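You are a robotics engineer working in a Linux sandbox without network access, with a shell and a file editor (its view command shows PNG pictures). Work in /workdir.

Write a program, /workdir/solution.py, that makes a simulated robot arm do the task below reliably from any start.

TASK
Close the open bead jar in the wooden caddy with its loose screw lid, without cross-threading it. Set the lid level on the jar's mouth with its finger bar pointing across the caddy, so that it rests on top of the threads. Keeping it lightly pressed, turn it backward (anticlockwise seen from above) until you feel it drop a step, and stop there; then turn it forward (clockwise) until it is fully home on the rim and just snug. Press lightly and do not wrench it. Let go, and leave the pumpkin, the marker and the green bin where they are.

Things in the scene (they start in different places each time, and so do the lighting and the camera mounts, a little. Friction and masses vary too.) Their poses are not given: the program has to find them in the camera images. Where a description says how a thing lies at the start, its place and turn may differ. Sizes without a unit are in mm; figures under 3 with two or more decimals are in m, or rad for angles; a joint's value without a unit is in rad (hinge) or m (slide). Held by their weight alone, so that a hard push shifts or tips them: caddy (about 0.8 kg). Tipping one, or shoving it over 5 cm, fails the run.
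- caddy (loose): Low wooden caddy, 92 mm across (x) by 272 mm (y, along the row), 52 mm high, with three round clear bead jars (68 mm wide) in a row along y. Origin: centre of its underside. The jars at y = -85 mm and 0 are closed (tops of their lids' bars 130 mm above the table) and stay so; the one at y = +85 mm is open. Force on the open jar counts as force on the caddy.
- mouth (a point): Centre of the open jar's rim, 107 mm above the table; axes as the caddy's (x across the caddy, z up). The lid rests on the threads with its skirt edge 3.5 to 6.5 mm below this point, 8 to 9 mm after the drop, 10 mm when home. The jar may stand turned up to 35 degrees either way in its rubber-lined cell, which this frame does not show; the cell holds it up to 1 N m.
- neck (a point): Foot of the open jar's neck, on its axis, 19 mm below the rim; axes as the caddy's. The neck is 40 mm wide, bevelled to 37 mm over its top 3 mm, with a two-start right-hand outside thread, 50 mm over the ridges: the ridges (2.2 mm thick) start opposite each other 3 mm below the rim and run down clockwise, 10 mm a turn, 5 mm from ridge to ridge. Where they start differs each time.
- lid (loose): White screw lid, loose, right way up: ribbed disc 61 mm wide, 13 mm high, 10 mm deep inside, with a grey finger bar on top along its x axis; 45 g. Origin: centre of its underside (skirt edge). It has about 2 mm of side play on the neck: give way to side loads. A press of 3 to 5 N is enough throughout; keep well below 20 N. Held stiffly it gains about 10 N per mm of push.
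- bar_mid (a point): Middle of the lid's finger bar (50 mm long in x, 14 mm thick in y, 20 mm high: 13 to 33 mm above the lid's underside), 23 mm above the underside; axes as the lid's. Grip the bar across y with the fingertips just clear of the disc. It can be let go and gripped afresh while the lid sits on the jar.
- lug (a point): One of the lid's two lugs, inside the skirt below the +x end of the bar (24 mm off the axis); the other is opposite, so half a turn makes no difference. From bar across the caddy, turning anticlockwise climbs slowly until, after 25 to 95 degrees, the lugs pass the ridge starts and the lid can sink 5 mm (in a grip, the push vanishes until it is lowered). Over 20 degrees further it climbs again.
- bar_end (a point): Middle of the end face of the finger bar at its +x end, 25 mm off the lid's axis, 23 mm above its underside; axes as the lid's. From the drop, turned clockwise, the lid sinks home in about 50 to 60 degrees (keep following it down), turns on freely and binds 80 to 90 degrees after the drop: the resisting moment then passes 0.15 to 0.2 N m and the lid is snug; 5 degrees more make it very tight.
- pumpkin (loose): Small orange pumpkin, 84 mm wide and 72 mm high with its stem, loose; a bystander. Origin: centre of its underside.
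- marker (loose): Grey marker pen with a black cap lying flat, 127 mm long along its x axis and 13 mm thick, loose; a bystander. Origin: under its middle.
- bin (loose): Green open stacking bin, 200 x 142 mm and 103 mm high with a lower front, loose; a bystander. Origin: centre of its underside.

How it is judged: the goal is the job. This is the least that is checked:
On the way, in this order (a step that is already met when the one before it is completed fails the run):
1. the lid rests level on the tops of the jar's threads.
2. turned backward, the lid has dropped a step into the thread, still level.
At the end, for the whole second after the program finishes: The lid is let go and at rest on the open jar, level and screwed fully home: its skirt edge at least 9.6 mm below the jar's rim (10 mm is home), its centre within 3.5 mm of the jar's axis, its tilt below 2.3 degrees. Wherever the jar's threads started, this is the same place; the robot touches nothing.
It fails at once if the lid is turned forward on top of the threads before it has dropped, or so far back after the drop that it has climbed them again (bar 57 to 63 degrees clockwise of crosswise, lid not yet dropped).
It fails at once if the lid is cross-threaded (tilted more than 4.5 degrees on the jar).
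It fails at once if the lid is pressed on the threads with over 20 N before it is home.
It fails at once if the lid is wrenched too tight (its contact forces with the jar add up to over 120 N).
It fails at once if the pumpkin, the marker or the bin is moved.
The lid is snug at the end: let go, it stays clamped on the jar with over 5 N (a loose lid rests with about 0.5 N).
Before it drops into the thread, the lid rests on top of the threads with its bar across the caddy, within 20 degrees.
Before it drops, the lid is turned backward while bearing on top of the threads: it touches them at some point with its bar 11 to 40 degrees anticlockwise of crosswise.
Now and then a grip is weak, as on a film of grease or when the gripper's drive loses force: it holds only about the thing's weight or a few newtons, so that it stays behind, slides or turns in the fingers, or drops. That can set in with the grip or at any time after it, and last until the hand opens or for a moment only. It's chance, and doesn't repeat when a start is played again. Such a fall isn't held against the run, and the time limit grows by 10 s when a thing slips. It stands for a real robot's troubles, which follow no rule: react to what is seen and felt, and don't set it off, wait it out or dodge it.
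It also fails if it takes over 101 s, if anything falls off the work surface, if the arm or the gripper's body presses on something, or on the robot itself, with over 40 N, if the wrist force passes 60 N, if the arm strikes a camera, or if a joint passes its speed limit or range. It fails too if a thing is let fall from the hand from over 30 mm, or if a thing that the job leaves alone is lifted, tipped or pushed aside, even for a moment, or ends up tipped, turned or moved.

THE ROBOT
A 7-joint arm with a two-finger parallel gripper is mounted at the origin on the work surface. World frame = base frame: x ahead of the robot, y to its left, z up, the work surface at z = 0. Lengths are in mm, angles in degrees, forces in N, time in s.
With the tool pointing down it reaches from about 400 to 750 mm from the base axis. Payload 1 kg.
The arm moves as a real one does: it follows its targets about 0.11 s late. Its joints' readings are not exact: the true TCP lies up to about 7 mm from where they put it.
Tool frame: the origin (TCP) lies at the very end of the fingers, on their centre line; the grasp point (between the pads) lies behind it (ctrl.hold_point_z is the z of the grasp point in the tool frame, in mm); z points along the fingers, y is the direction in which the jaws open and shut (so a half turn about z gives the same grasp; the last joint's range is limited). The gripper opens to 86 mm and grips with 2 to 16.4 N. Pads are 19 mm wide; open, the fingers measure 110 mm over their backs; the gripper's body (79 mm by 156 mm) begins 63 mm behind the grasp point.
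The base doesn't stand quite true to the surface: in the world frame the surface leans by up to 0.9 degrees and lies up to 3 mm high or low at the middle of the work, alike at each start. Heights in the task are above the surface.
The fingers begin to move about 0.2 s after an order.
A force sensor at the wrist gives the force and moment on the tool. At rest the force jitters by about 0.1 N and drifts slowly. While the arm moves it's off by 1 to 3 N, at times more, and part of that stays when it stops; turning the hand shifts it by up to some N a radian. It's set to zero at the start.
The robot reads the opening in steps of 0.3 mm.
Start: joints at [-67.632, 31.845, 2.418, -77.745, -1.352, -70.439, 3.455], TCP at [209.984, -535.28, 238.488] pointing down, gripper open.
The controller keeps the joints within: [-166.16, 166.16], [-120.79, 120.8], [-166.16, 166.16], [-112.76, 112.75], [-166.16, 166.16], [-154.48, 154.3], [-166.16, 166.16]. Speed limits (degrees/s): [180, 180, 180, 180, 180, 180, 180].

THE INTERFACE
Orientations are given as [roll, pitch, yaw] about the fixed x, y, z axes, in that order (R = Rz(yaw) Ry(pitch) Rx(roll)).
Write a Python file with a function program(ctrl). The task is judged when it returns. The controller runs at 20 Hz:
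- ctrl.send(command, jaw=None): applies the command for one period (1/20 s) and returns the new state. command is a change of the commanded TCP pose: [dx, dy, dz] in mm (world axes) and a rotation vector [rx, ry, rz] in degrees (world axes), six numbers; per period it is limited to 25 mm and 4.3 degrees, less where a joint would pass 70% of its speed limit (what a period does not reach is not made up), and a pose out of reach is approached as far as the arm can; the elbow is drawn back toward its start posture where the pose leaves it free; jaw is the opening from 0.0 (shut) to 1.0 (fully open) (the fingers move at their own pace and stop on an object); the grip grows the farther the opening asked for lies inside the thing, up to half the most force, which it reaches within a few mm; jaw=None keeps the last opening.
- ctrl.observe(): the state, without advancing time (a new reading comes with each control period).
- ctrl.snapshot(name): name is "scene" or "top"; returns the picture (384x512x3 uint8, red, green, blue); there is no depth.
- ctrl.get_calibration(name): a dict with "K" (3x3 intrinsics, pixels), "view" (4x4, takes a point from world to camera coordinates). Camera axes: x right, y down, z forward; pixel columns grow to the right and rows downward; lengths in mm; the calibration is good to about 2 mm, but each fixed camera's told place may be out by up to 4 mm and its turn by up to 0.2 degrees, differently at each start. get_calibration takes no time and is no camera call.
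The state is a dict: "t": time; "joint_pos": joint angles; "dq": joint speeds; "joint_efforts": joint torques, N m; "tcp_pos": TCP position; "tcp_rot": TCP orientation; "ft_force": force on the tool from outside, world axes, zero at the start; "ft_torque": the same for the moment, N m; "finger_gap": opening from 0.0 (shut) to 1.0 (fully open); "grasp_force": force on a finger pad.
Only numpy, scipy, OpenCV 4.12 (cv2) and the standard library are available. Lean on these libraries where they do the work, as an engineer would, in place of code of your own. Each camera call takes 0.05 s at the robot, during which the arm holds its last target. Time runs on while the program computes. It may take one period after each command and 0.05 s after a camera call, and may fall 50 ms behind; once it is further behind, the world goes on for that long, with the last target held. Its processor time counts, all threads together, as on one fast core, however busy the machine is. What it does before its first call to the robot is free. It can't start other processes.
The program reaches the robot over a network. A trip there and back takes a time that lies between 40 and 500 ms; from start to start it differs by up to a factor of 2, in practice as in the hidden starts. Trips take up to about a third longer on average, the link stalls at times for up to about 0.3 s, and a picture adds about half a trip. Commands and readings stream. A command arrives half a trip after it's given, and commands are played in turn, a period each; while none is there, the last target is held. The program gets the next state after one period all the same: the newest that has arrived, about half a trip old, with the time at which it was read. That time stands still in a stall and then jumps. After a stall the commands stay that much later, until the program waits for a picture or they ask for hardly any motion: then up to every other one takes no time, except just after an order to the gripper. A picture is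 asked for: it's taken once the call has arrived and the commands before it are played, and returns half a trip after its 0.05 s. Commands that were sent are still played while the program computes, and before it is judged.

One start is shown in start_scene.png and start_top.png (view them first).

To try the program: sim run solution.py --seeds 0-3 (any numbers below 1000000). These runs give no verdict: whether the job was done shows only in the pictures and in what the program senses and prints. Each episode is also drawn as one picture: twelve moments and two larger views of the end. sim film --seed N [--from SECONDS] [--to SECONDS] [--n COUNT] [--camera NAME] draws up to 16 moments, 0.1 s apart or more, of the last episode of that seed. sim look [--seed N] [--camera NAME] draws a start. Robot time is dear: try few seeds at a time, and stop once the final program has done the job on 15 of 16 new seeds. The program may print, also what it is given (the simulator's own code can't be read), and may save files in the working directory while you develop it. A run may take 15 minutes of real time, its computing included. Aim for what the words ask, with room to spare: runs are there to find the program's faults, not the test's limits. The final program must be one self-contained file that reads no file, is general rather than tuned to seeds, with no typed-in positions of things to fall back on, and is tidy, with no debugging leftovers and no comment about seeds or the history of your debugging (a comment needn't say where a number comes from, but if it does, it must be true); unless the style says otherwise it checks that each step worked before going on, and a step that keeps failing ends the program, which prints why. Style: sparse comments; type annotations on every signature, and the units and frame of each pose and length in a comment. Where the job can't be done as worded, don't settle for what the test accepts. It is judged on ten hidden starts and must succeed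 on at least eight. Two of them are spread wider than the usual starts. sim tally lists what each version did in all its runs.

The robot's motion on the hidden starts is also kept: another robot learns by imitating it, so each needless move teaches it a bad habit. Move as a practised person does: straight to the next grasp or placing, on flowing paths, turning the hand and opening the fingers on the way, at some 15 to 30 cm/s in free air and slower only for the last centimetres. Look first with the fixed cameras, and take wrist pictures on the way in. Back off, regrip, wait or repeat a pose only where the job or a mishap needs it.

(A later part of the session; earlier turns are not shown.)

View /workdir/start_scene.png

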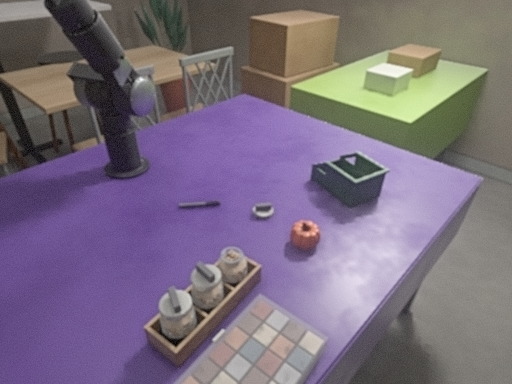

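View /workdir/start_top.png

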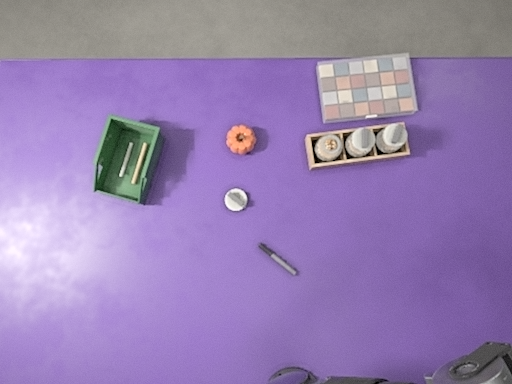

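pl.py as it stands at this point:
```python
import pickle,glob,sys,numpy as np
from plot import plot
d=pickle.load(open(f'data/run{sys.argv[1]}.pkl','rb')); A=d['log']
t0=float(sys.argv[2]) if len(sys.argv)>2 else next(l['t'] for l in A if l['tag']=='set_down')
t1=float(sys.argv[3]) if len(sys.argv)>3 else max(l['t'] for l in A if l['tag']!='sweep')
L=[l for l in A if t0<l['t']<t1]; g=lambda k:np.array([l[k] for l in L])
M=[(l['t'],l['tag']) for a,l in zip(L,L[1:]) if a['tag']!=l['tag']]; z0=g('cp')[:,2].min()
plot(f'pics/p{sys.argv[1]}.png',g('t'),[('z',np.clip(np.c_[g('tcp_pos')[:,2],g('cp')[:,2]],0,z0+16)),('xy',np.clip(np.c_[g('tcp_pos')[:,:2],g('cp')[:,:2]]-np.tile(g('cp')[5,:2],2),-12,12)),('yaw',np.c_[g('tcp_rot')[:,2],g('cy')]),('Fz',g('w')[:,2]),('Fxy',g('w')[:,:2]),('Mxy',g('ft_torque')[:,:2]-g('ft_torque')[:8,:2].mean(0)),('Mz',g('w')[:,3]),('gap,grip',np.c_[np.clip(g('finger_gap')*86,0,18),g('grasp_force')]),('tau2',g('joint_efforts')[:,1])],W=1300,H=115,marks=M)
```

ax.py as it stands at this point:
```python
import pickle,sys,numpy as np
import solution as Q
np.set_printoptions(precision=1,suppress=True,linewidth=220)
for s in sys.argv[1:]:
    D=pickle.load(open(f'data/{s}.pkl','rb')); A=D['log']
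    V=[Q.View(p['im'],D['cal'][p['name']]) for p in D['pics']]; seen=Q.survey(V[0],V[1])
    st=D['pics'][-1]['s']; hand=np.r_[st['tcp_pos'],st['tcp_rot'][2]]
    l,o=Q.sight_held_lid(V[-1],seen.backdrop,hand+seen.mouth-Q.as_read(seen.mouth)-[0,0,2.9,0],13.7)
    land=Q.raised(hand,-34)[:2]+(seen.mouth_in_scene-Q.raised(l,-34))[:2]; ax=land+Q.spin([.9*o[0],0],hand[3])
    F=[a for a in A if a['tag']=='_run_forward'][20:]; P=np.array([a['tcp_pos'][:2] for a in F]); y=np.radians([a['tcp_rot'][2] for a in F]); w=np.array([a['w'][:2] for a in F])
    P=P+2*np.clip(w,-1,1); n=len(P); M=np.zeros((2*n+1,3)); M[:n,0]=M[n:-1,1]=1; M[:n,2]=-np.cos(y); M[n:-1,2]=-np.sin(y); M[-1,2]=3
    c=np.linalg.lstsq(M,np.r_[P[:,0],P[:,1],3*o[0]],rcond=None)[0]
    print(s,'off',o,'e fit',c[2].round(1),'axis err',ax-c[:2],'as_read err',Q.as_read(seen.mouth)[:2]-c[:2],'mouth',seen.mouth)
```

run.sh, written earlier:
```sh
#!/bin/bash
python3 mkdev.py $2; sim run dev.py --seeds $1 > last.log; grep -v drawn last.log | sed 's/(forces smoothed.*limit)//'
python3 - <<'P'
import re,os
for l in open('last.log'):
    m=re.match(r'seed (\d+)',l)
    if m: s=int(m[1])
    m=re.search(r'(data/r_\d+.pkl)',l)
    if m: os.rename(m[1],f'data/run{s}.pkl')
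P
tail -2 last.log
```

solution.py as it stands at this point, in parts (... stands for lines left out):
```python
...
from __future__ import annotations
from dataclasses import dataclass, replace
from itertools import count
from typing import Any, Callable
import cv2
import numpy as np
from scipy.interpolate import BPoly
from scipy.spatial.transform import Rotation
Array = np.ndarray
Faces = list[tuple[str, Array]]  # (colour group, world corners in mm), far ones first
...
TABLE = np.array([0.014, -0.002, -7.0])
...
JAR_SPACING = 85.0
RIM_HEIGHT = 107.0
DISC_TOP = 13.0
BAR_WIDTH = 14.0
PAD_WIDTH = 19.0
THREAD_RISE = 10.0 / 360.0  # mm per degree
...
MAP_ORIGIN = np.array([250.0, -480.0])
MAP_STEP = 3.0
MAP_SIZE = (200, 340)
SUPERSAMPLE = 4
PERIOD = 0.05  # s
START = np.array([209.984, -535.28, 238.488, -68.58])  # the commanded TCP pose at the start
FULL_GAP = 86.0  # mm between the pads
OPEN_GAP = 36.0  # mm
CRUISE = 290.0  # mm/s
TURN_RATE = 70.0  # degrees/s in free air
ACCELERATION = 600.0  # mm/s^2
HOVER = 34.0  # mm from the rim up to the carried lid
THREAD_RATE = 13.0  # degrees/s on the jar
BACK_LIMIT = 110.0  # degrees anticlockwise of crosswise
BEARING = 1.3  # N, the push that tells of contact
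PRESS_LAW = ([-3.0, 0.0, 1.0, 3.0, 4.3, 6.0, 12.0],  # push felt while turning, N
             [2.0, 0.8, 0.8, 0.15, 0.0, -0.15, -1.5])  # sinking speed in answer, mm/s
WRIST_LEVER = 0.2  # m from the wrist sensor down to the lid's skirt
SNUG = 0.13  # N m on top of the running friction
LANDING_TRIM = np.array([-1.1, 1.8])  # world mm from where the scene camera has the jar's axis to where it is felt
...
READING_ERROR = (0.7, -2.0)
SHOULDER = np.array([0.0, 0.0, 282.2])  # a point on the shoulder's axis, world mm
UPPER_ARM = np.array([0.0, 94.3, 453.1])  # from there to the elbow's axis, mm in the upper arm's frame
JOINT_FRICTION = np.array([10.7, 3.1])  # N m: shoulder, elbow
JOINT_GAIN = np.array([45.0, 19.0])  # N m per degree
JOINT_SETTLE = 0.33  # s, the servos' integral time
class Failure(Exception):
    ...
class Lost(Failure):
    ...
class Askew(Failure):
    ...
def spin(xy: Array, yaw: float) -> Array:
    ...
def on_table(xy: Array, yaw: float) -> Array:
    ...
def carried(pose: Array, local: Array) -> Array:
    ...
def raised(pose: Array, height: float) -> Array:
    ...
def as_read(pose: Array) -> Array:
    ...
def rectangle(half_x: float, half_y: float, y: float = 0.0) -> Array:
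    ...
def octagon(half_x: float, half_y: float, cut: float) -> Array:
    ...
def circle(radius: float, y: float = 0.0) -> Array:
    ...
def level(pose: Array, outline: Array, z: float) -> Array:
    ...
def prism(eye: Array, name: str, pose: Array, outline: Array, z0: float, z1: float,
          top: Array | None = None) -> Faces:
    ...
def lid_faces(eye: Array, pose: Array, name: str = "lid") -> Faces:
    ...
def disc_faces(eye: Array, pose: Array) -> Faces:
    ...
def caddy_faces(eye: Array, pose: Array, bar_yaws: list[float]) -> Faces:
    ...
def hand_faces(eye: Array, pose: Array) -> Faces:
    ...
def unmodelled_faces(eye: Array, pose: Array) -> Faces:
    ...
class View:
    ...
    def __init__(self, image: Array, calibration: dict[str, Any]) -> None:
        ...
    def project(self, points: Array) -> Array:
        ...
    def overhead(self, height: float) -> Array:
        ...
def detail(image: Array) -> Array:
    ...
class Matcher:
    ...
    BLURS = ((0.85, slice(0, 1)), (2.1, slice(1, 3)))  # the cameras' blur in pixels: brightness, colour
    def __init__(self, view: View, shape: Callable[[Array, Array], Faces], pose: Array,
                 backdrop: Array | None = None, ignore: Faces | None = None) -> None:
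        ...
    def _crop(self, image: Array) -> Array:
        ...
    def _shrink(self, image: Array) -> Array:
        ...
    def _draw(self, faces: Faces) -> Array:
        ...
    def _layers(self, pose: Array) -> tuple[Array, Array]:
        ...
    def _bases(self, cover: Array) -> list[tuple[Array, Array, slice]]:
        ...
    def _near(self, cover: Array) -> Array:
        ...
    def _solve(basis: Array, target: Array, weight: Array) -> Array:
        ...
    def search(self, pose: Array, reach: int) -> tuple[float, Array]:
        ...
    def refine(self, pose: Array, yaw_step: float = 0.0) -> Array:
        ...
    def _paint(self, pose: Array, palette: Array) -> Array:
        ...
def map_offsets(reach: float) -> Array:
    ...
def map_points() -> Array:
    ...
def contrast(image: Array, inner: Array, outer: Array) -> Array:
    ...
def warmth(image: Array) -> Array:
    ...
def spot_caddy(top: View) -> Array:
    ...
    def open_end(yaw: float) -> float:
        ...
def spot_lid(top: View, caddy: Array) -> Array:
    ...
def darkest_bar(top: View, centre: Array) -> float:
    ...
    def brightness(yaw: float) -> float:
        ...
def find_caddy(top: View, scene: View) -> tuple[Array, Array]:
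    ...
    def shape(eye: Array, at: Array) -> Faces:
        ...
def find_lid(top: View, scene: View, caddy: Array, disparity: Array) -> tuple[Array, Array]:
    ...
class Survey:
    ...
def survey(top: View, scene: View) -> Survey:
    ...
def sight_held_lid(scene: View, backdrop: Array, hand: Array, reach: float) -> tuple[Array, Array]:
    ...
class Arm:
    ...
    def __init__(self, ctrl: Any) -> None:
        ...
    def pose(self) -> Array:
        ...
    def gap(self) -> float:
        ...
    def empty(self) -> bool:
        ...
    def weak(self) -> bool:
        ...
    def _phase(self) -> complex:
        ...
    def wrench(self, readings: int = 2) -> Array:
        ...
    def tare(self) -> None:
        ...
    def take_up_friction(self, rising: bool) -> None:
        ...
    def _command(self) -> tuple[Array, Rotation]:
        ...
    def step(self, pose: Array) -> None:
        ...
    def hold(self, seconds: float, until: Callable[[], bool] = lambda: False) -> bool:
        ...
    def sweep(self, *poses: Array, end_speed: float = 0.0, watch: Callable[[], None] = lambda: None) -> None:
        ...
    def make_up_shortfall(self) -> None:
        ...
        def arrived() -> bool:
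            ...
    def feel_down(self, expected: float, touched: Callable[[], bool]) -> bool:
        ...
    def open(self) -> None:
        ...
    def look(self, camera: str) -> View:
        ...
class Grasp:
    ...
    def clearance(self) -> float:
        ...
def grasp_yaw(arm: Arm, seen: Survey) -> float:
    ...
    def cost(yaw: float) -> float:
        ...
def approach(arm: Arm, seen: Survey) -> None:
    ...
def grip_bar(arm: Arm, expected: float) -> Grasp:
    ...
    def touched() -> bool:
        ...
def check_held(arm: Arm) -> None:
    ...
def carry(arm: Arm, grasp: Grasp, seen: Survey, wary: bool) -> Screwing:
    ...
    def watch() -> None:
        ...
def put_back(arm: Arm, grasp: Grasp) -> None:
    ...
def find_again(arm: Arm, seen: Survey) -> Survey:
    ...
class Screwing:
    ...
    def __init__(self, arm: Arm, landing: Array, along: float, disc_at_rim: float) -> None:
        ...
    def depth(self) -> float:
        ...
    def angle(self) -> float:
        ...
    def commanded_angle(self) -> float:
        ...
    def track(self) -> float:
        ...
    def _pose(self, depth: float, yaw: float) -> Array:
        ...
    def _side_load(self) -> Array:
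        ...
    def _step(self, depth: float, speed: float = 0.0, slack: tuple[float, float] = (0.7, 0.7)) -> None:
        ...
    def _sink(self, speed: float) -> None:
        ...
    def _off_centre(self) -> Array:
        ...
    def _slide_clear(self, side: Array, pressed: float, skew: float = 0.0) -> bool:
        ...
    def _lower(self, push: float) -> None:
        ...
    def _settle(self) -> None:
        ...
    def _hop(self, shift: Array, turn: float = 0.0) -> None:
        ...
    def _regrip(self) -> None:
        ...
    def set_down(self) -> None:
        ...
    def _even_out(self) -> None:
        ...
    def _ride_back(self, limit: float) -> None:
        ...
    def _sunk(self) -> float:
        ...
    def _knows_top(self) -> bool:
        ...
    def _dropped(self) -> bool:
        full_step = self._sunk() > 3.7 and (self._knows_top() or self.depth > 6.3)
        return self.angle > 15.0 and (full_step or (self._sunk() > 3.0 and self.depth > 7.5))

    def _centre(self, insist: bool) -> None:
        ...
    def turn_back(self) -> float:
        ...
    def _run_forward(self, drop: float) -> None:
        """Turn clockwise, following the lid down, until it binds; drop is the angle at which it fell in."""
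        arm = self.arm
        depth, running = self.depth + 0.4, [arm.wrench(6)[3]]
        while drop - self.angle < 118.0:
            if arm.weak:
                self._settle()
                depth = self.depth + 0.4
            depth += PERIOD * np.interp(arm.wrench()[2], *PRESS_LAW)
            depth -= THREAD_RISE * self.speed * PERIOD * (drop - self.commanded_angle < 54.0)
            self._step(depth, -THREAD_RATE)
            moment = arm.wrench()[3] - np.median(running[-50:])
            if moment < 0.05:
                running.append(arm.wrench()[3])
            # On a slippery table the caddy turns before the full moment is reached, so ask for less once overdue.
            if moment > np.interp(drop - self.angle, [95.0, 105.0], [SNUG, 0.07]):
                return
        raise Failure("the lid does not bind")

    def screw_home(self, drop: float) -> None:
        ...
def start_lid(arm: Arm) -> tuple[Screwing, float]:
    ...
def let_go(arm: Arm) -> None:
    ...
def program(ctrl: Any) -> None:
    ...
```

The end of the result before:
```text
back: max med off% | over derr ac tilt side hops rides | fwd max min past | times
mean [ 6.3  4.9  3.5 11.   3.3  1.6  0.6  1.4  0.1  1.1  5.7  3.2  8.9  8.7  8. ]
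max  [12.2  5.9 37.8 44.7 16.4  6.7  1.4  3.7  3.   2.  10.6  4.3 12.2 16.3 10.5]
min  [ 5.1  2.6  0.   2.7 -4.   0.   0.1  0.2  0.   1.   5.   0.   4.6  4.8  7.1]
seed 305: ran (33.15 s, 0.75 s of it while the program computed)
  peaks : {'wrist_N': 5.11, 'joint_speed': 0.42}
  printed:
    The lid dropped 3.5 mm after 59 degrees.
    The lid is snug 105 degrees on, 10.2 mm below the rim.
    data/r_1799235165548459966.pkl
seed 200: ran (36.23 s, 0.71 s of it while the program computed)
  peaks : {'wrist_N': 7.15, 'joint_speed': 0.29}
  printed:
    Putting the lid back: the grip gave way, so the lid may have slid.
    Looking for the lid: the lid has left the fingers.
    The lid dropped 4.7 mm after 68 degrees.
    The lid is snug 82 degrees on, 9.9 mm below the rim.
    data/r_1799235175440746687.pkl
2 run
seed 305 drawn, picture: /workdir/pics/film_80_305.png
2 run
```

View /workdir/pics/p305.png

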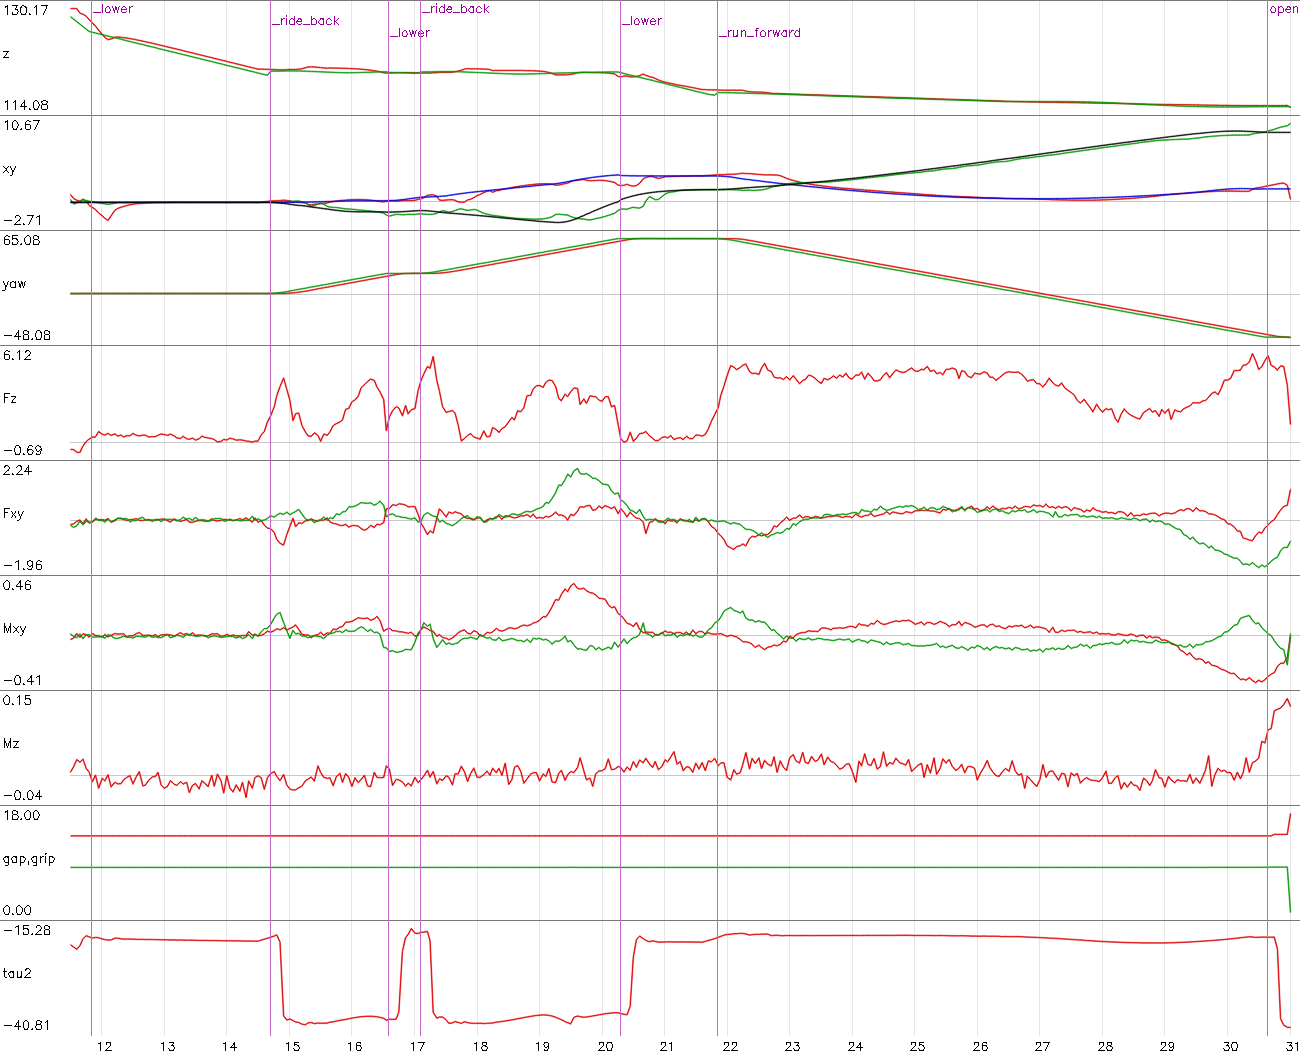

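```bash
cd /workdir && export OMP_NUM_THREADS=1; python3 - <<'P'
s=open('solution.py').read()
def rep(a,b):
    global s
    assert s.count(a)==1,(s.count(a),a); s=s.replace(a,b)
rep("(self._sunk() > 3.0 and self.depth > 7.5)","(self.track - self.tops[0] > 3.7 and self.depth > 7.0)")
rep('''        while drop - self.angle < 118.0:
''','''        overdue, trail = 0.0, []  # degrees past the latest that it should bind; (angle, depth) so far
        while overdue < 22.0 and drop - self.angle < 165.0:
''')
rep('''            # On a slippery''','''            trail.append((self.angle, self.depth))
            home = next(angle for angle, then in trail if then > self.depth - 0.3)
            overdue = min(drop - 95.0, home - 50.0) - self.angle
            # On a slippery''')
rep("np.interp(drop - self.angle, [95.0, 105.0], [SNUG, 0.07])","np.interp(overdue, [0.0, 10.0], [SNUG, 0.07])")
open('solution.py','w').write(s)
P
python3 tg.py 120; awk 'length>120{print FILENAME": "FNR}' solution.py; sed "s/@@/back/" x_inj0.py > x_inj.py; ./run.sh 23 x_inj.py;  sed -n '/^class Screwing/,/^def start_lid/p' solution.py | sed -n '50,400p'
```

```text
back: max med off% | over derr ac tilt side hops rides | fwd max min past | times
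mean [ 6.3  4.9  3.  11.6  3.6  1.7  0.6  1.5  0.2  1.1  5.7  3.1  8.7  8.8  8. ]
max  [12.2  5.4 27.3 44.7 11.9  5.7  1.4  3.1  3.   2.  10.6  4.3 12.2 16.3 10.5]
min  [ 5.1  3.1  0.   3.3 -4.   0.   0.1  0.3  0.   1.   5.   0.   4.6  5.3  7.1]
seed 23: ran (92.91 s, 0.86 s of it while the program computed)
  peaks : {'wrist_N': 7.67, 'joint_speed': 0.46}
  printed:
    The grip is weak: gripping the lid afresh on the jar.
    The lid hangs on a ridge: feeling for the jar's axis.
    Putting the lid back: the lid did not drop into the thread.
    The lid dropped 4.8 mm after 75 degrees.
    The grip is weak: gripping the lid afresh on the jar.
    The lid is snug 82 degrees on, 10.0 mm below the rim.
    data/r_1799235325905853788.pkl
1 run
seed 23 drawn, picture: /workdir/pics/film_81_23.png
1 run
        self.axis += spin(give, self.arm.target[3]) * PERIOD * (self.arm.stale < 2)
        self.speed = self.speed + np.clip(speed - self.speed, -2.0, 2.0) if speed else 0.0
        self.arm.step(self._pose(depth, self.arm.target[3] + self.speed * PERIOD))

    def _sink(self, speed: float) -> None:
        """One period of lowering at speed mm/s, unless the link has stalled."""
        self._step(self.rim - self.arm.target[2] + speed * PERIOD * (self.arm.stale < 2))

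    def _off_centre(self) -> Array:
        """The side load (N, along and across the bar) without the share that comes of the arm pushing outward."""
        outward = spin(self.axis / np.linalg.norm(self.axis), -self.arm.target[3])
        return self._side_load() + 0.15 * self.arm.wrench(3)[2] * outward

    def _slide_clear(self, side: Array, pressed: float, skew: float = 0.0) -> bool:
        """Slide away from a side load (N, along and across the bar), and on toward the middle of the play.

        skew is the share of a slide along the bar that is also made across it.
        Tells whether the load is more than a lug that is pressed this hard (N) accounts for.
        """
        rub = side - np.clip(side, -0.3 - 0.15 * pressed, 0.3 + 0.15 * pressed)
        self.slide = np.clip(0.88 * self.slide + 0.7 * (rub + [0.0, skew * rub[0]]), -2.0, 2.0)
        self.axis += spin(self.slide, self.arm.target[3]) * PERIOD * (self.arm.stale < 2)
        return bool(rub.any())

    def _lower(self, push: float) -> None:
        """Lower the lid until it bears with this push (N) and rubs on nothing."""
        wedged = 0  # periods
        while wedged < 20:
            force = self.arm.wrench()[2]
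            if not self._slide_clear(self._off_centre(), force) and force >= push:
                return
            if self.arm.empty:
                self._regrip()
            if self.depth > 12.5:
                raise Askew("the lid met no thread")
            wedged += force >= push
            self._sink(np.interp(force, [0.8, 1.6, 2.5, 4.0], [2.5, 1.0, 0.0, -1.5]))

    def _settle(self) -> None:
        """After a stop, renew a weak grip and bring the lid to bear again."""
        if self.arm.weak:
            self._regrip()
        if self.arm.wrench()[2] < 2.0:
            self.arm.take_up_friction(rising=False)
            self._lower(2.0)

    def _hop(self, shift: Array, turn: float = 0.0) -> None:
        """Lift the lid just clear, move it (mm along and across the bar), turn it (degrees) and lower it again."""
        depth, yaw = self.depth - 2.5, self.arm.target[3]
        self.arm.take_up_friction(rising=True)
        for fraction in np.r_[np.zeros(8), np.linspace(0.0, 1.0, 12)]:
            pose = self._pose(depth, yaw + fraction * turn)
            self.arm.step(pose + np.r_[fraction * spin(shift, yaw), 0.0, 0.0])
        self.axis += spin(shift, yaw)
        self.arm.hold(0.3)
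        self.arm.take_up_friction(rising=False)
        self._lower(2.0)

    def _regrip(self) -> None:
        """Let go of the lid on the jar and take it afresh, which also tells its true depth."""
        self.regrips += 1
        if self.regrips > 4:
            raise Failure("the grip keeps failing")
        print("The grip is weak: gripping the lid afresh on the jar.")
        arm, sense, self.speed = self.arm, np.sign(self.speed), 0.0
        arm.hold(0.35)
        prised = np.degrees(np.arctan(max(0.0, arm.gap - BAR_WIDTH) / PAD_WIDTH))  # how far the bar has stayed behind
        arm.take_up_friction(rising=True)
        arm.open()
        arm.sweep(self._pose(self.rim - arm.target[2], arm.target[3] - sense * prised))
        self.rim = self.disc_at_rim + grip_bar(arm, self.disc_at_rim - 2.0).clearance
        arm.hold(0.15)

    def set_down(self) -> None:
        """Rest the lid on top of the threads, bar crosswise; if it perches higher, try a little along the bar."""
        arm = self.arm
        try:
            check_held(arm)
            near = self._pose(-5.0, self.crosswise)
            arm.sweep(raised(near, 10.0), near, end_speed=15.0, watch=lambda: check_held(arm))
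            for _ in range(8):
                self._sink(8.0)
            arm.tare()
        except Lost:
            self._regrip()
        self._lower(BEARING)
        for shift in (2.5, -5.0):
            perch = self.depth
            if perch > 2.8:
                return
            self._hop(np.array([shift, 0.0]))
            if self.depth > 1.5 and abs(self.depth - perch) < 0.4:
                return
        if self.depth <= 2.8:
            raise Askew("the lid does not go down onto the threads")

    def _even_out(self) -> None:
        """Off centre, the lid bears on the lug that is ahead, whose drag pulls it toward the jar's axis: follow that.

        Once that lug has left its ridge the other drags the wrong way, so a drag that has just reversed is ignored.
        A slight tilt also loads one lug, so the drag is followed for 2 mm at most.
        """
        along, drag = self._side_load()
        self.lasting_drag += (drag - self.lasting_drag) * PERIOD / 2.0
        if drag * self.lasting_drag >= 0.0 and abs(along) < 0.9:
            speed = np.clip(2.0 * (drag - np.clip(drag, -0.2, 0.2)), -1.2, 1.2)  # mm/s
            eased = self.eased + spin([0.0, speed * PERIOD], self.arm.target[3])
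            eased /= max(1.0, np.linalg.norm(eased) / 2.0)
            self.axis, self.eased = self.axis + eased - self.eased, eased

    def _ride_back(self, limit: float) -> None:
        """Turn anticlockwise, lightly pressed, until the lid sinks away; at a steady rate, so no joint reverses."""
        arm, first = self.arm, len(self.tops)
        sag = 0.7 if self._knows_top() else 1.3  # mm that the lid may sink while it still bears
        aim, firm = self.track + np.interp(arm.wrench(1)[2], [2.0, 8.0], [0.3, -0.9]), False
        self.tops.append(self.track)
        arm.take_up_friction(rising=True)
        for tick in count():
            force, below = arm.wrench()[2], self.track - np.percentile(self.tops[first:], 30)
            if tick > 8:
                # A lug that runs into the neck was brought there by an offset across the bar, so mend that too.
                self._slide_clear(self._side_load() * [1.0, 0.0], force + 1.0, np.clip(self.angle / 40.0, 0.0, 0.8))
            if force > BEARING and tick > 8:
                self._even_out()
                if force > 2.5:
                    self.tops.append(self.track)
                if self._sunk() < 0.8:
                    self.edge = self.angle
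                firm = firm or (tick > 14 and arm.wrench(4)[2] > 2.5)
            vanished = below > sag or (force < BEARING and (firm or below > 0.7))
            if vanished or arm.weak or self.commanded_angle >= limit:
                break
            if tick > 5:
                aim += PERIOD * np.interp(force, *PRESS_LAW)
                aim = min(aim, self.track + 1.0)
            self._step(aim - THREAD_RISE * self.commanded_angle, THREAD_RATE, slack=(0.8, 1.6))

    def _sunk(self) -> float:
        """How far the lid is below the tops of the threads, mm."""
        return self.track - float(np.median(self.tops))

    def _knows_top(self) -> bool:
        """The lid has ridden firmly for long enough to trust the height of the threads' tops."""
        return len(self.tops) > 15

    def _dropped(self) -> bool:
        full_step = self._sunk() > 3.7 and (self._knows_top() or self.depth > 6.3)
        return self.angle > 15.0 and (full_step or (self.track - self.tops[0] > 3.7 and self.depth > 7.0))

    def _centre(self, insist: bool) -> None:
        """The lid hangs by its skirt on a ridge: hop it across, the way it is pushed or, if insist, to either side."""
        place = 0  # hops from where it hung
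        tried = {place}
        for _ in range(4):
            across = self._off_centre()[1]
            if self._dropped() or (abs(across) < 0.17 and not insist):
                return
            print("The lid hangs on a ridge: feeling for the jar's axis.")
            side = int(np.copysign(1, across if abs(across) > 0.17 or not place else place))
            goal = min(set(range(-2, 3)) - tried, key=lambda k: abs(k - place - side) + 3 * ((k - place) * side < 0))
            self._hop(np.array([0.0, 2.2 * (goal - place)]), np.clip(BACK_LIMIT - self.commanded_angle, 0.0, 3.0))
            place = goal
            tried.add(place)
        if not self._dropped():
            self._hop(np.array([0.0, -2.2 * place]))

    def turn_back(self) -> float:
        """Turn anticlockwise until the lid has dropped a step; give the angle at which it did."""
        hangs = 0
        for _ in range(8):
            self._ride_back(BACK_LIMIT)
            at_limit = self.commanded_angle >= BACK_LIMIT
            for _ in range(12 * at_limit):
                self._sink(0.0)
            self._settle()
            if at_limit or (self._knows_top() and self._sunk() > 0.9):
                hangs += 1
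                self._centre(insist=at_limit or hangs > 1)
            if self._dropped():
                print(f"The lid dropped {self._sunk():.1f} mm after {self.edge:.0f} degrees.")
                return self.edge
            if at_limit:
                break
        raise Askew("the lid did not drop into the thread")

    def _run_forward(self, drop: float) -> None:
        """Turn clockwise, following the lid down, until it binds; drop is the angle at which it fell in."""
        arm = self.arm
        depth, running = self.depth + 0.4, [arm.wrench(6)[3]]
        overdue, trail = 0.0, []  # degrees past the latest that it should bind; (angle, depth) so far
        while overdue < 22.0 and drop - self.angle < 165.0:
            if arm.weak:
                self._settle()
                depth = self.depth + 0.4
            depth += PERIOD * np.interp(arm.wrench()[2], *PRESS_LAW)
            depth -= THREAD_RISE * self.speed * PERIOD * (drop - self.commanded_angle < 54.0)
            self._step(depth, -THREAD_RATE)
            moment = arm.wrench()[3] - np.median(running[-50:])
            if moment < 0.05:
                running.append(arm.wrench()[3])
            trail.append((self.angle, self.depth))
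            home = next(angle for angle, then in trail if then > self.depth - 0.3)
            overdue = min(drop - 95.0, home - 50.0) - self.angle
            # On a slippery table the caddy turns before the full moment is reached, so ask for less once overdue.
            if moment > np.interp(overdue, [0.0, 10.0], [SNUG, 0.07]):
                return
        raise Failure("the lid does not bind")

    def screw_home(self, drop: float) -> None:
        """Screw the lid snug, backing off if it catches early; drop is the angle at which it fell in."""
        for _ in range(3):
            self._run_forward(drop)
            turned = drop - self.angle
            if turned > 62.0 or (turned > 35.0 and self.depth > 9.5):
                print(f"The lid is snug {turned:.0f} degrees on, {self.depth:.1f} mm below the rim.")
                return
            self.speed = 0.0
            self._ride_back(drop + 8.0)
            self._settle()
        raise Failure("the lid keeps binding before it is home")


def start_lid(arm: Arm) -> tuple[Screwing, float]:
```

```bash
cd /workdir && export OMP_NUM_THREADS=1; python3 pl.py 23 11 52; python3 ax.py run23
```

View /workdir/pics/p23.png

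```text
run23 off [ 0.2 -0.1] e fit -1.5 axis err [ 4.2 -2. ] as_read err [ 3.1 -5. ] mouth [ 529.4 -124.8  107.6  -18. ]
```

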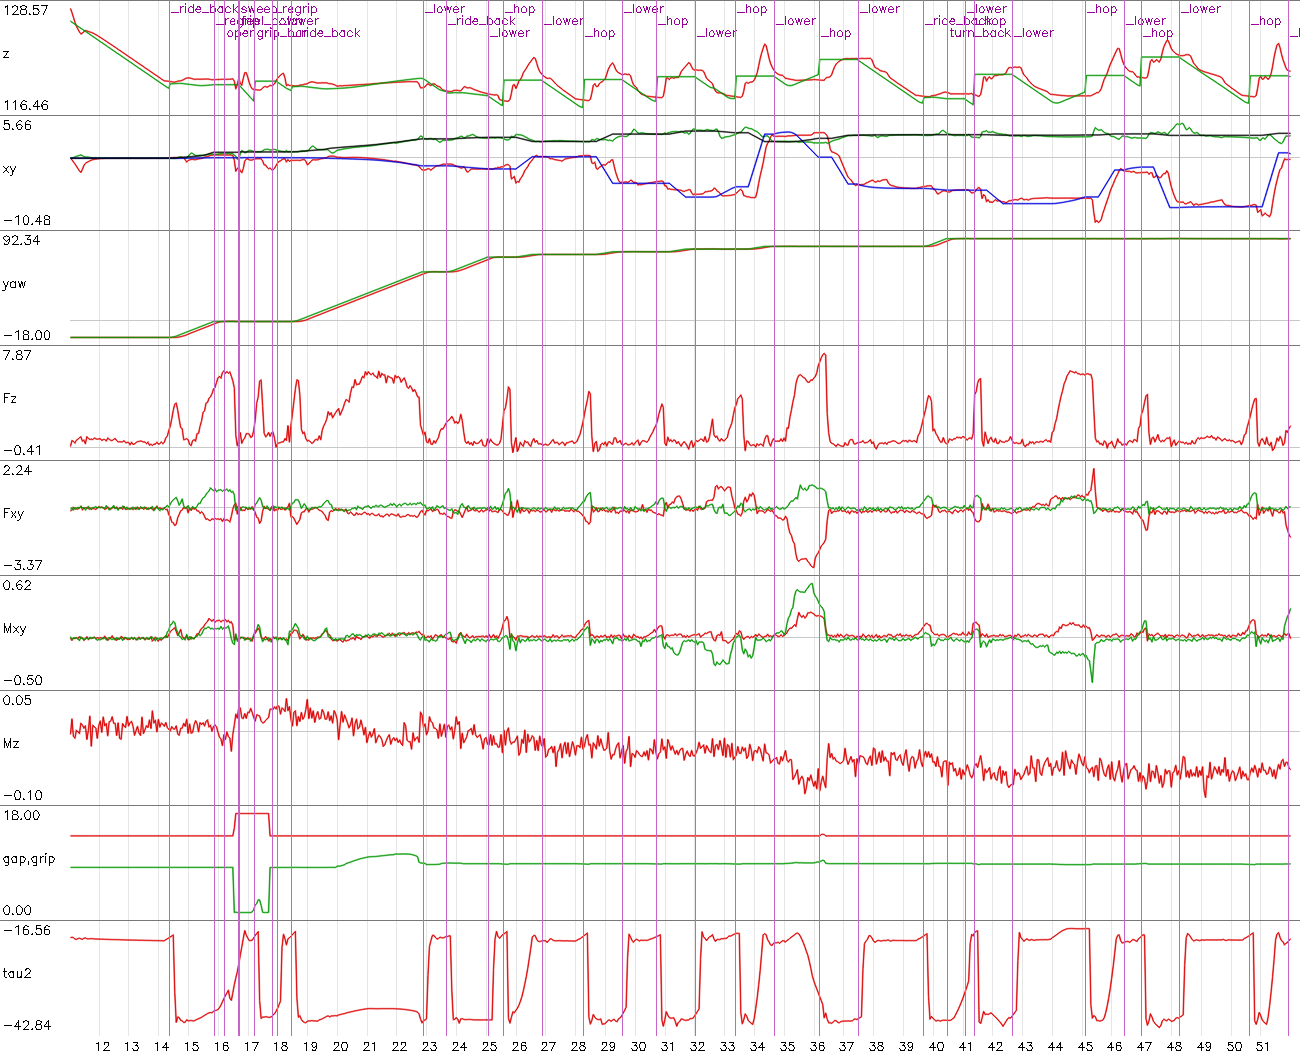

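```bash
cd /workdir && python3 - <<'P'
import pickle,numpy as np
np.set_printoptions(precision=1,suppress=True,linewidth=200)
A=pickle.load(open('data/run23.pkl','rb'))['log']
for i,l in enumerate(A):
    ch=A[i-1]['tag']!=l['tag']
    if l['t']>6 and (ch or (l['tag'] in('_ride_back','_run_forward') and i%12==0) or (16<l['t']<19 and i%2==0)) and not 52<l['t']<62:
        a=l['tcp_rot'][2]+18; print(f"{l['t']:.2f} {l['tag']:13s} a {a:.0f} z {l['tcp_pos'][2]:.2f} trk {l['tcp_pos'][2]-a/36:.2f}",l['tcp_pos'][:2],l['w'][:3],round(l['grasp_force'],1),round(l['finger_gap']*86,1))
P
```

```text
6.74 grip_bar      a -83 z 17.79 trk 20.11 [643.5  85.5] [-0.2 -0.   1.4] 0.9 35.9
7.39 sweep         a -83 z 20.29 trk 22.61 [644.   85.7] [-0.1 -0.1 -0.2] 8.2 13.9
9.44 carry         a -7 z 163.69 trk 163.88 [ 541.2 -119.4] [-0.1  0.   0.4] 8.2 13.9
10.22 sweep         a 0 z 159.64 trk 159.64 [ 527.6 -131.7] [-0.1 -0.2 -0.7] 8.2 13.9
10.62 set_down      a 0 z 143.43 trk 143.42 [ 535.2 -128.9] [0.1 0.1 0.1] 8.2 13.9
11.03 _lower        a 0 z 128.57 trk 128.57 [ 532.2 -127.5] [-0.2 -0.1  0.1] 8.2 13.9
14.38 _ride_back    a 0 z 119.63 trk 119.63 [ 532.3 -127.6] [-0.5  0.2  1.8] 8.2 13.9
14.78 _ride_back    a 1 z 119.79 trk 119.75 [ 532.3 -127.5] [-0.1  0.5  1.6] 8.2 13.9
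15.38 _ride_back    a 9 z 119.92 trk 119.67 [ 532.1 -127.1] [-0.3  0.3  1.8] 8.2 13.9
15.88 _regrip       a 15 z 119.86 trk 119.43 [ 532.7 -126.9] [-0.6  1.1  5. ] 8.2 13.9
16.07 _regrip       a 18 z 119.89 trk 119.41 [ 532.7 -126.8] [-0.6  1.   5.8] 8.2 13.9
16.18 _regrip       a 18 z 119.90 trk 119.41 [ 532.7 -126.9] [-0.6  1.   6.4] 8.2 13.9
16.23 open          a 18 z 119.90 trk 119.41 [ 532.7 -126.8] [-0.7  1.   6.2] 8.2 13.9
16.27 open          a 18 z 119.91 trk 119.41 [ 532.7 -126.8] [-0.7  1.1  6.3] 8.2 13.9
16.38 open          a 18 z 119.92 trk 119.42 [ 532.7 -126.8] [-0.8  1.   6.3] 8.2 13.9
16.48 open          a 18 z 119.95 trk 119.45 [ 532.7 -126.8] [-0.1  0.9  5.6] 8.2 13.9
16.57 open          a 18 z 118.74 trk 118.24 [ 530.1 -127.3] [ 0.3 -0.1  1. ] 0.0 21.4
16.68 sweep         a 18 z 120.02 trk 119.52 [ 530.8 -127.7] [ 0.1 -0.1  0.7] 0.0 33.7
16.73 feel_down     a 18 z 119.42 trk 118.93 [ 530.2 -126.9] [ 0.  -0.1  1.2] 0.0 35.1
16.77 feel_down     a 18 z 119.18 trk 118.68 [ 529.9 -126.3] [-0.1  0.   0.4] 0.0 35.6
16.88 feel_down     a 18 z 120.72 trk 120.23 [ 531.8 -126.7] [-0.1  0.   0.8] 0.0 35.9
16.98 feel_down     a 18 z 120.16 trk 119.67 [ 532.1 -126.4] [-0.1 -0.   1.2] 0.0 35.9
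17.07 feel_down     a 18 z 119.05 trk 118.55 [ 531.9 -126.3] [-0.1 -0.   0.8] 0.0 35.9
17.18 feel_down     a 18 z 118.68 trk 118.18 [ 532.  -126.5] [-0.1 -0.1  1.4] 0.5 35.9
17.23 grip_bar      a 18 z 118.63 trk 118.14 [ 532.1 -126.5] [-0.2  0.2  2.3] 1.3 35.9
17.27 grip_bar      a 18 z 118.62 trk 118.13 [ 532.1 -126.5] [-0.5  0.3  3.7] 1.6 35.9
17.38 grip_bar      a 18 z 118.59 trk 118.10 [ 532.1 -126.5] [-0.9  0.6  5.6] 2.3 35.9
17.48 grip_bar      a 18 z 118.81 trk 118.32 [ 531.8 -126.4] [-0.2  0.1  3.5] 0.0 35.9
17.57 grip_bar      a 18 z 119.01 trk 118.52 [ 531.1 -126.2] [-0.  -0.   0.9] 0.0 34.8
17.68 grip_bar      a 18 z 119.03 trk 118.54 [ 530.5 -126.2] [-0.1 -0.   1.3] 0.0 20.6
17.77 grip_bar      a 18 z 119.13 trk 118.64 [ 530.4 -126.2] [ 0.1 -0.   1.2] 8.2 13.9
17.82 _regrip       a 18 z 119.20 trk 118.71 [ 530.3 -126.2] [ 0.1 -0.1  1.3] 8.2 13.9
17.88 _regrip       a 18 z 119.36 trk 118.87 [ 530.6 -126.2] [-0.2  0.1  0.7] 8.2 13.9
17.98 _lower        a 18 z 120.04 trk 119.55 [ 531.4 -126.3] [-0.2  0.   0.3] 8.2 13.9
18.07 _lower        a 18 z 120.39 trk 119.89 [ 531.8 -126.4] [-0.1 -0.   0.4] 8.2 13.9
18.18 _lower        a 18 z 120.64 trk 120.14 [ 532.1 -126.5] [-0.  -0.   0.5] 8.2 13.9
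18.27 _lower        a 18 z 119.12 trk 118.63 [ 531.6 -126.4] [ 0.  -0.1  0.6] 8.2 13.9
18.38 _lower        a 18 z 119.16 trk 118.66 [ 531.7 -126.5] [ 0.3 -0.1  0.5] 8.2 13.9
18.48 _ride_back    a 18 z 119.12 trk 118.63 [ 531.9 -126.5] [-0.5  0.3  2.8] 8.2 13.9
18.57 _ride_back    a 18 z 119.09 trk 118.60 [ 531.9 -126.5] [-0.8  0.5  4.9] 8.2 13.9
18.68 _ride_back    a 18 z 119.12 trk 118.62 [ 531.9 -126.5] [-0.8  0.4  5.6] 8.2 13.9
18.77 _ride_back    a 18 z 119.21 trk 118.71 [ 531.9 -126.4] [-0.3 -0.   1.5] 8.2 13.9
18.88 _ride_back    a 19 z 119.30 trk 118.77 [ 532.  -126.4] [-0.2  0.2  1.3] 8.2 13.9
18.98 _ride_back    a 20 z 119.36 trk 118.81 [ 531.2 -126.4] [-0.  -0.1  0.5] 8.2 13.9
19.57 _ride_back    a 28 z 119.48 trk 118.70 [ 532.3 -126.2] [-0.4  0.3  2. ] 8.2 13.9
20.18 _ride_back    a 36 z 119.11 trk 118.12 [ 532.3 -126.1] [-0.1 -0.2  3.3] 8.6 13.9
20.77 _ride_back    a 44 z 119.25 trk 118.04 [ 532.3 -125.7] [-0.4  0.   5.6] 9.8 13.9
21.38 _ride_back    a 51 z 119.41 trk 117.98 [ 532.1 -125.4] [-0.3  0.1  6.4] 10.2 13.9
21.98 _ride_back    a 59 z 119.55 trk 117.91 [ 531.7 -125.1] [-0.4  0.1  5.8] 10.6 13.9
22.57 _ride_back    a 67 z 119.62 trk 117.76 [ 531.1 -124.6] [-0.4  0.2  4.9] 10.4 13.9
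22.88 _lower        a 71 z 118.86 trk 116.90 [ 530.3 -124.3] [-0.3  0.1  1. ] 9.0 13.9
23.68 _ride_back    a 73 z 118.47 trk 116.43 [ 531.3 -124.7] [-0.5 -0.1  2.2] 9.0 13.9
23.77 _ride_back    a 73 z 118.41 trk 116.38 [ 531.3 -124.6] [-0.6 -0.1  2.4] 9.0 13.9
24.38 _ride_back    a 78 z 118.86 trk 116.70 [ 530. -124.] [-0.2  0.1  0.5] 8.9 13.9
24.98 _ride_back    a 86 z 118.19 trk 115.80 [ 530.5 -124.3] [-0.1 -0.   0.1] 8.9 13.9
25.07 _lower        a 87 z 118.10 trk 115.68 [ 530.4 -124.3] [-0.2 -0.1  0.4] 8.9 13.9
25.57 _hop          a 90 z 117.28 trk 114.79 [ 530.9 -124.4] [-0.3  0.5  3.1] 8.8 13.9
26.88 _lower        a 93 z 120.41 trk 117.84 [ 532.5 -124.9] [-0.1 -0.   0.2] 8.9 13.9
28.27 _hop          a 93 z 117.36 trk 114.79 [ 532.7 -124.9] [-0.5  0.4  2.8] 8.8 13.9
29.57 _lower        a 95 z 120.48 trk 117.82 [ 528.3 -124. ] [-0.1 -0.2  0.2] 8.9 13.9
30.73 _hop          a 96 z 117.70 trk 115.05 [ 528.4 -123.7] [-0.4  0.2  2.2] 8.8 13.9
32.02 _lower        a 99 z 121.06 trk 118.32 [ 526.3 -123. ] [-0.1  0.   0.6] 8.9 13.9
33.38 _hop          a 99 z 117.77 trk 115.04 [ 526.5 -123.7] [-0.1 -0.   3.6] 8.8 13.9
34.67 _lower        a 101 z 120.83 trk 118.01 [ 535.8 -124.8] [-0.4 -0.   0.5] 8.9 13.9
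36.17 _hop          a 102 z 119.81 trk 116.99 [ 536.4 -125.1] [-2.4  1.1  7.2] 9.3 13.9
37.48 _lower        a 102 z 122.43 trk 119.61 [ 527.9 -123.8] [-0.2 -0.1  0.4] 8.9 13.9
39.67 _ride_back    a 102 z 117.82 trk 115.00 [ 527.6 -123.9] [-0.3  0.4  2.7] 8.9 13.9
39.98 _ride_back    a 102 z 117.90 trk 115.07 [ 527.3 -123.8] [0.2 0.2 1.4] 8.9 13.9
40.48 turn_back     a 108 z 118.26 trk 115.27 [ 526.7 -123.6] [-0.2 -0.1  0.4] 8.9 13.9
41.08 _lower        a 110 z 118.13 trk 115.07 [ 527.1 -123.9] [-0.1  0.   0.7] 8.9 13.9
41.38 _hop          a 110 z 118.00 trk 114.94 [ 526.7 -124.2] [-0.6  0.6  4.4] 8.8 13.9
42.67 _lower        a 110 z 121.35 trk 118.30 [ 525.4 -123.9] [-0.3 -0.1  0.4] 8.8 13.9
45.12 _hop          a 110 z 117.87 trk 114.81 [ 525.7 -124.1] [0.8 0.4 6.1] 8.7 13.9
46.42 _lower        a 110 z 121.46 trk 118.40 [ 530.1 -124.1] [-0.2 -0.   0.3] 8.8 13.9
46.98 _hop          a 110 z 120.13 trk 117.07 [ 529.9 -124.3] [-0.6  0.1  2.8] 8.9 13.9
48.27 _lower        a 110 z 122.80 trk 119.74 [ 525.1 -122.1] [-0.2 -0.1  0.5] 8.8 13.9
50.62 _hop          a 110 z 117.81 trk 114.75 [ 524.5 -124.3] [-0.4  0.5  2.6] 8.7 13.9
51.92 _lower        a 110 z 120.94 trk 117.88 [ 532. -124.] [-1.5  0.   1.6] 8.8 13.9
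63.33 put_back      a -83 z 20.41 trk 22.73 [644.4  85.8] [-1.  -0.4  3.4] 8.6 13.9
63.38 open          a -83 z 20.27 trk 22.59 [644.6  85.8] [-1.2 -0.3  4.3] 8.5 13.9
63.83 feel_down     a -83 z 21.28 trk 23.60 [644.   85.9] [-0.  -0.1  0.3] 0.0 33.7
65.08 grip_bar      a -83 z 17.86 trk 20.18 [644.1  85.8] [-0.8  0.1  2.7] 1.6 35.9
65.67 sweep         a -83 z 18.58 trk 20.90 [644.   85.9] [-0.2 -0.  -0.5] 8.2 13.9
67.72 carry         a -3 z 162.54 trk 162.62 [ 533.8 -128.3] [-0.2 -0.4 -1.2] 8.2 13.9
68.33 sweep         a 0 z 158.95 trk 158.95 [ 527.4 -131.8] [-0.1 -0.1 -1.1] 8.2 13.9
68.73 set_down      a 0 z 143.47 trk 143.47 [ 533.1 -128.6] [ 0.2 -0.3  0.3] 8.2 13.9
69.13 _lower        a 0 z 127.72 trk 127.72 [ 529.9 -126.9] [0.1 0.  0.1] 8.2 13.9
72.83 _ride_back    a 0 z 118.79 trk 118.79 [ 529.8 -127.2] [-1.7  0.3  4.8] 8.2 13.9
73.28 _ride_back    a 2 z 119.02 trk 118.97 [ 528.  -126.5] [-0.1  0.  -0. ] 8.2 13.9
73.88 _ride_back    a 10 z 119.17 trk 118.90 [ 527.8 -126.8] [ 0.  -0.1  0.2] 8.2 13.9
74.48 _ride_back    a 17 z 119.20 trk 118.72 [ 528.1 -126.6] [-0.7  1.   3.6] 8.2 13.9
75.08 _ride_back    a 25 z 119.36 trk 118.66 [ 528.4 -126.4] [-0.6  0.9  5.9] 8.2 13.9
75.68 _ride_back    a 33 z 119.55 trk 118.64 [ 528.1 -125.8] [-0.8  0.7  5.4] 8.2 13.9
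76.28 _ride_back    a 41 z 119.75 trk 118.62 [ 527.7 -125.3] [-0.8  0.6  5.9] 8.2 13.9
76.88 _ride_back    a 49 z 119.95 trk 118.60 [ 527.5 -125.2] [-0.9  0.5  5.4] 8.2 13.9
77.48 _ride_back    a 56 z 120.14 trk 118.57 [ 527.3 -125.2] [-1.   0.6  5.4] 8.2 13.9
78.08 _ride_back    a 64 z 120.28 trk 118.50 [ 527.1 -125.3] [-1.   0.5  5.1] 8.2 13.9
78.68 _ride_back    a 72 z 120.23 trk 118.23 [ 526.7 -125.1] [-1.1  0.4  5.1] 8.2 13.9
79.08 _lower        a 77 z 119.52 trk 117.38 [ 526.2 -125.7] [ 0.2 -0.3 -0.1] 8.2 13.9
81.33 _run_forward  a 79 z 115.99 trk 113.78 [ 526.9 -125.4] [-0.6  0.1  2.4] 8.2 13.9
81.68 _run_forward  a 79 z 115.89 trk 113.70 [ 527.4 -125.6] [-0.7 -0.   4. ] 8.2 13.9
82.28 _run_forward  a 71 z 115.68 trk 113.70 [ 527.2 -125.5] [ 0.2 -0.7  5. ] 8.2 13.9
82.88 _run_forward  a 63 z 115.50 trk 113.73 [ 527.1 -125.3] [ 0.  -0.3  5.8] 8.2 13.9
83.48 _run_forward  a 56 z 115.31 trk 113.77 [ 527.1 -125. ] [ 0.1 -0.1  6.1] 8.2 13.9
83.83 _regrip       a 51 z 115.20 trk 113.78 [ 527.  -124.8] [0.  0.2 6.1] 8.2 13.9
84.18 open          a 49 z 115.14 trk 113.78 [ 527.  -124.7] [0.2 0.4 6.3] 8.2 13.9
84.63 sweep         a 49 z 114.45 trk 113.10 [ 525.6 -123.8] [-0.3  0.3  2.9] 0.5 33.7
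84.68 grip_bar      a 49 z 114.43 trk 113.07 [ 525.5 -124. ] [0.  0.1 1.7] 0.9 35.1
85.28 _regrip       a 49 z 115.67 trk 114.32 [ 526.7 -125.4] [-0.  -0.2  0.4] 8.2 13.9
85.43 _lower        a 49 z 115.65 trk 114.30 [ 526.8 -125.4] [-0.1 -0.1  0.6] 8.2 13.9
85.78 _run_forward  a 49 z 115.62 trk 114.26 [ 527.4 -125.6] [-0.6  0.   2.2] 8.2 13.9
85.88 _run_forward  a 49 z 115.62 trk 114.26 [ 527.7 -125.7] [-0.7 -0.1  2.7] 8.2 13.9
86.48 _run_forward  a 44 z 115.42 trk 114.20 [ 528.  -126.1] [ 0.5 -0.3  7.7] 8.2 13.9
87.08 _run_forward  a 36 z 115.23 trk 114.22 [ 527.5 -126.1] [ 0.  -0.2  7.8] 8.2 13.9
87.68 _run_forward  a 28 z 115.03 trk 114.24 [ 527.3 -125.4] [0.4 0.3 7. ] 8.2 13.9
88.28 _run_forward  a 21 z 114.95 trk 114.38 [ 527.7 -125.7] [ 0.6 -0.3  6.2] 8.2 13.9
88.88 _run_forward  a 13 z 114.97 trk 114.62 [ 527.7 -125.9] [ 0.7 -0.6  5.6] 8.2 13.9
89.48 _run_forward  a 5 z 114.97 trk 114.83 [ 527.6 -126. ] [ 0.7 -0.8  6.1] 8.2 13.9
90.08 _run_forward  a -3 z 114.94 trk 115.02 [ 527.2 -127. ] [ 0.5 -1.8  5.3] 8.2 13.9
90.43 open          a -7 z 114.94 trk 115.15 [ 526.9 -125.6] [ 0.8 -2.1  3.6] 8.3 14.2
90.88 sweep         a -10 z 115.78 trk 116.07 [ 525.5 -125.2] [-0.1 -0.   0.4] 0.0 33.7
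```

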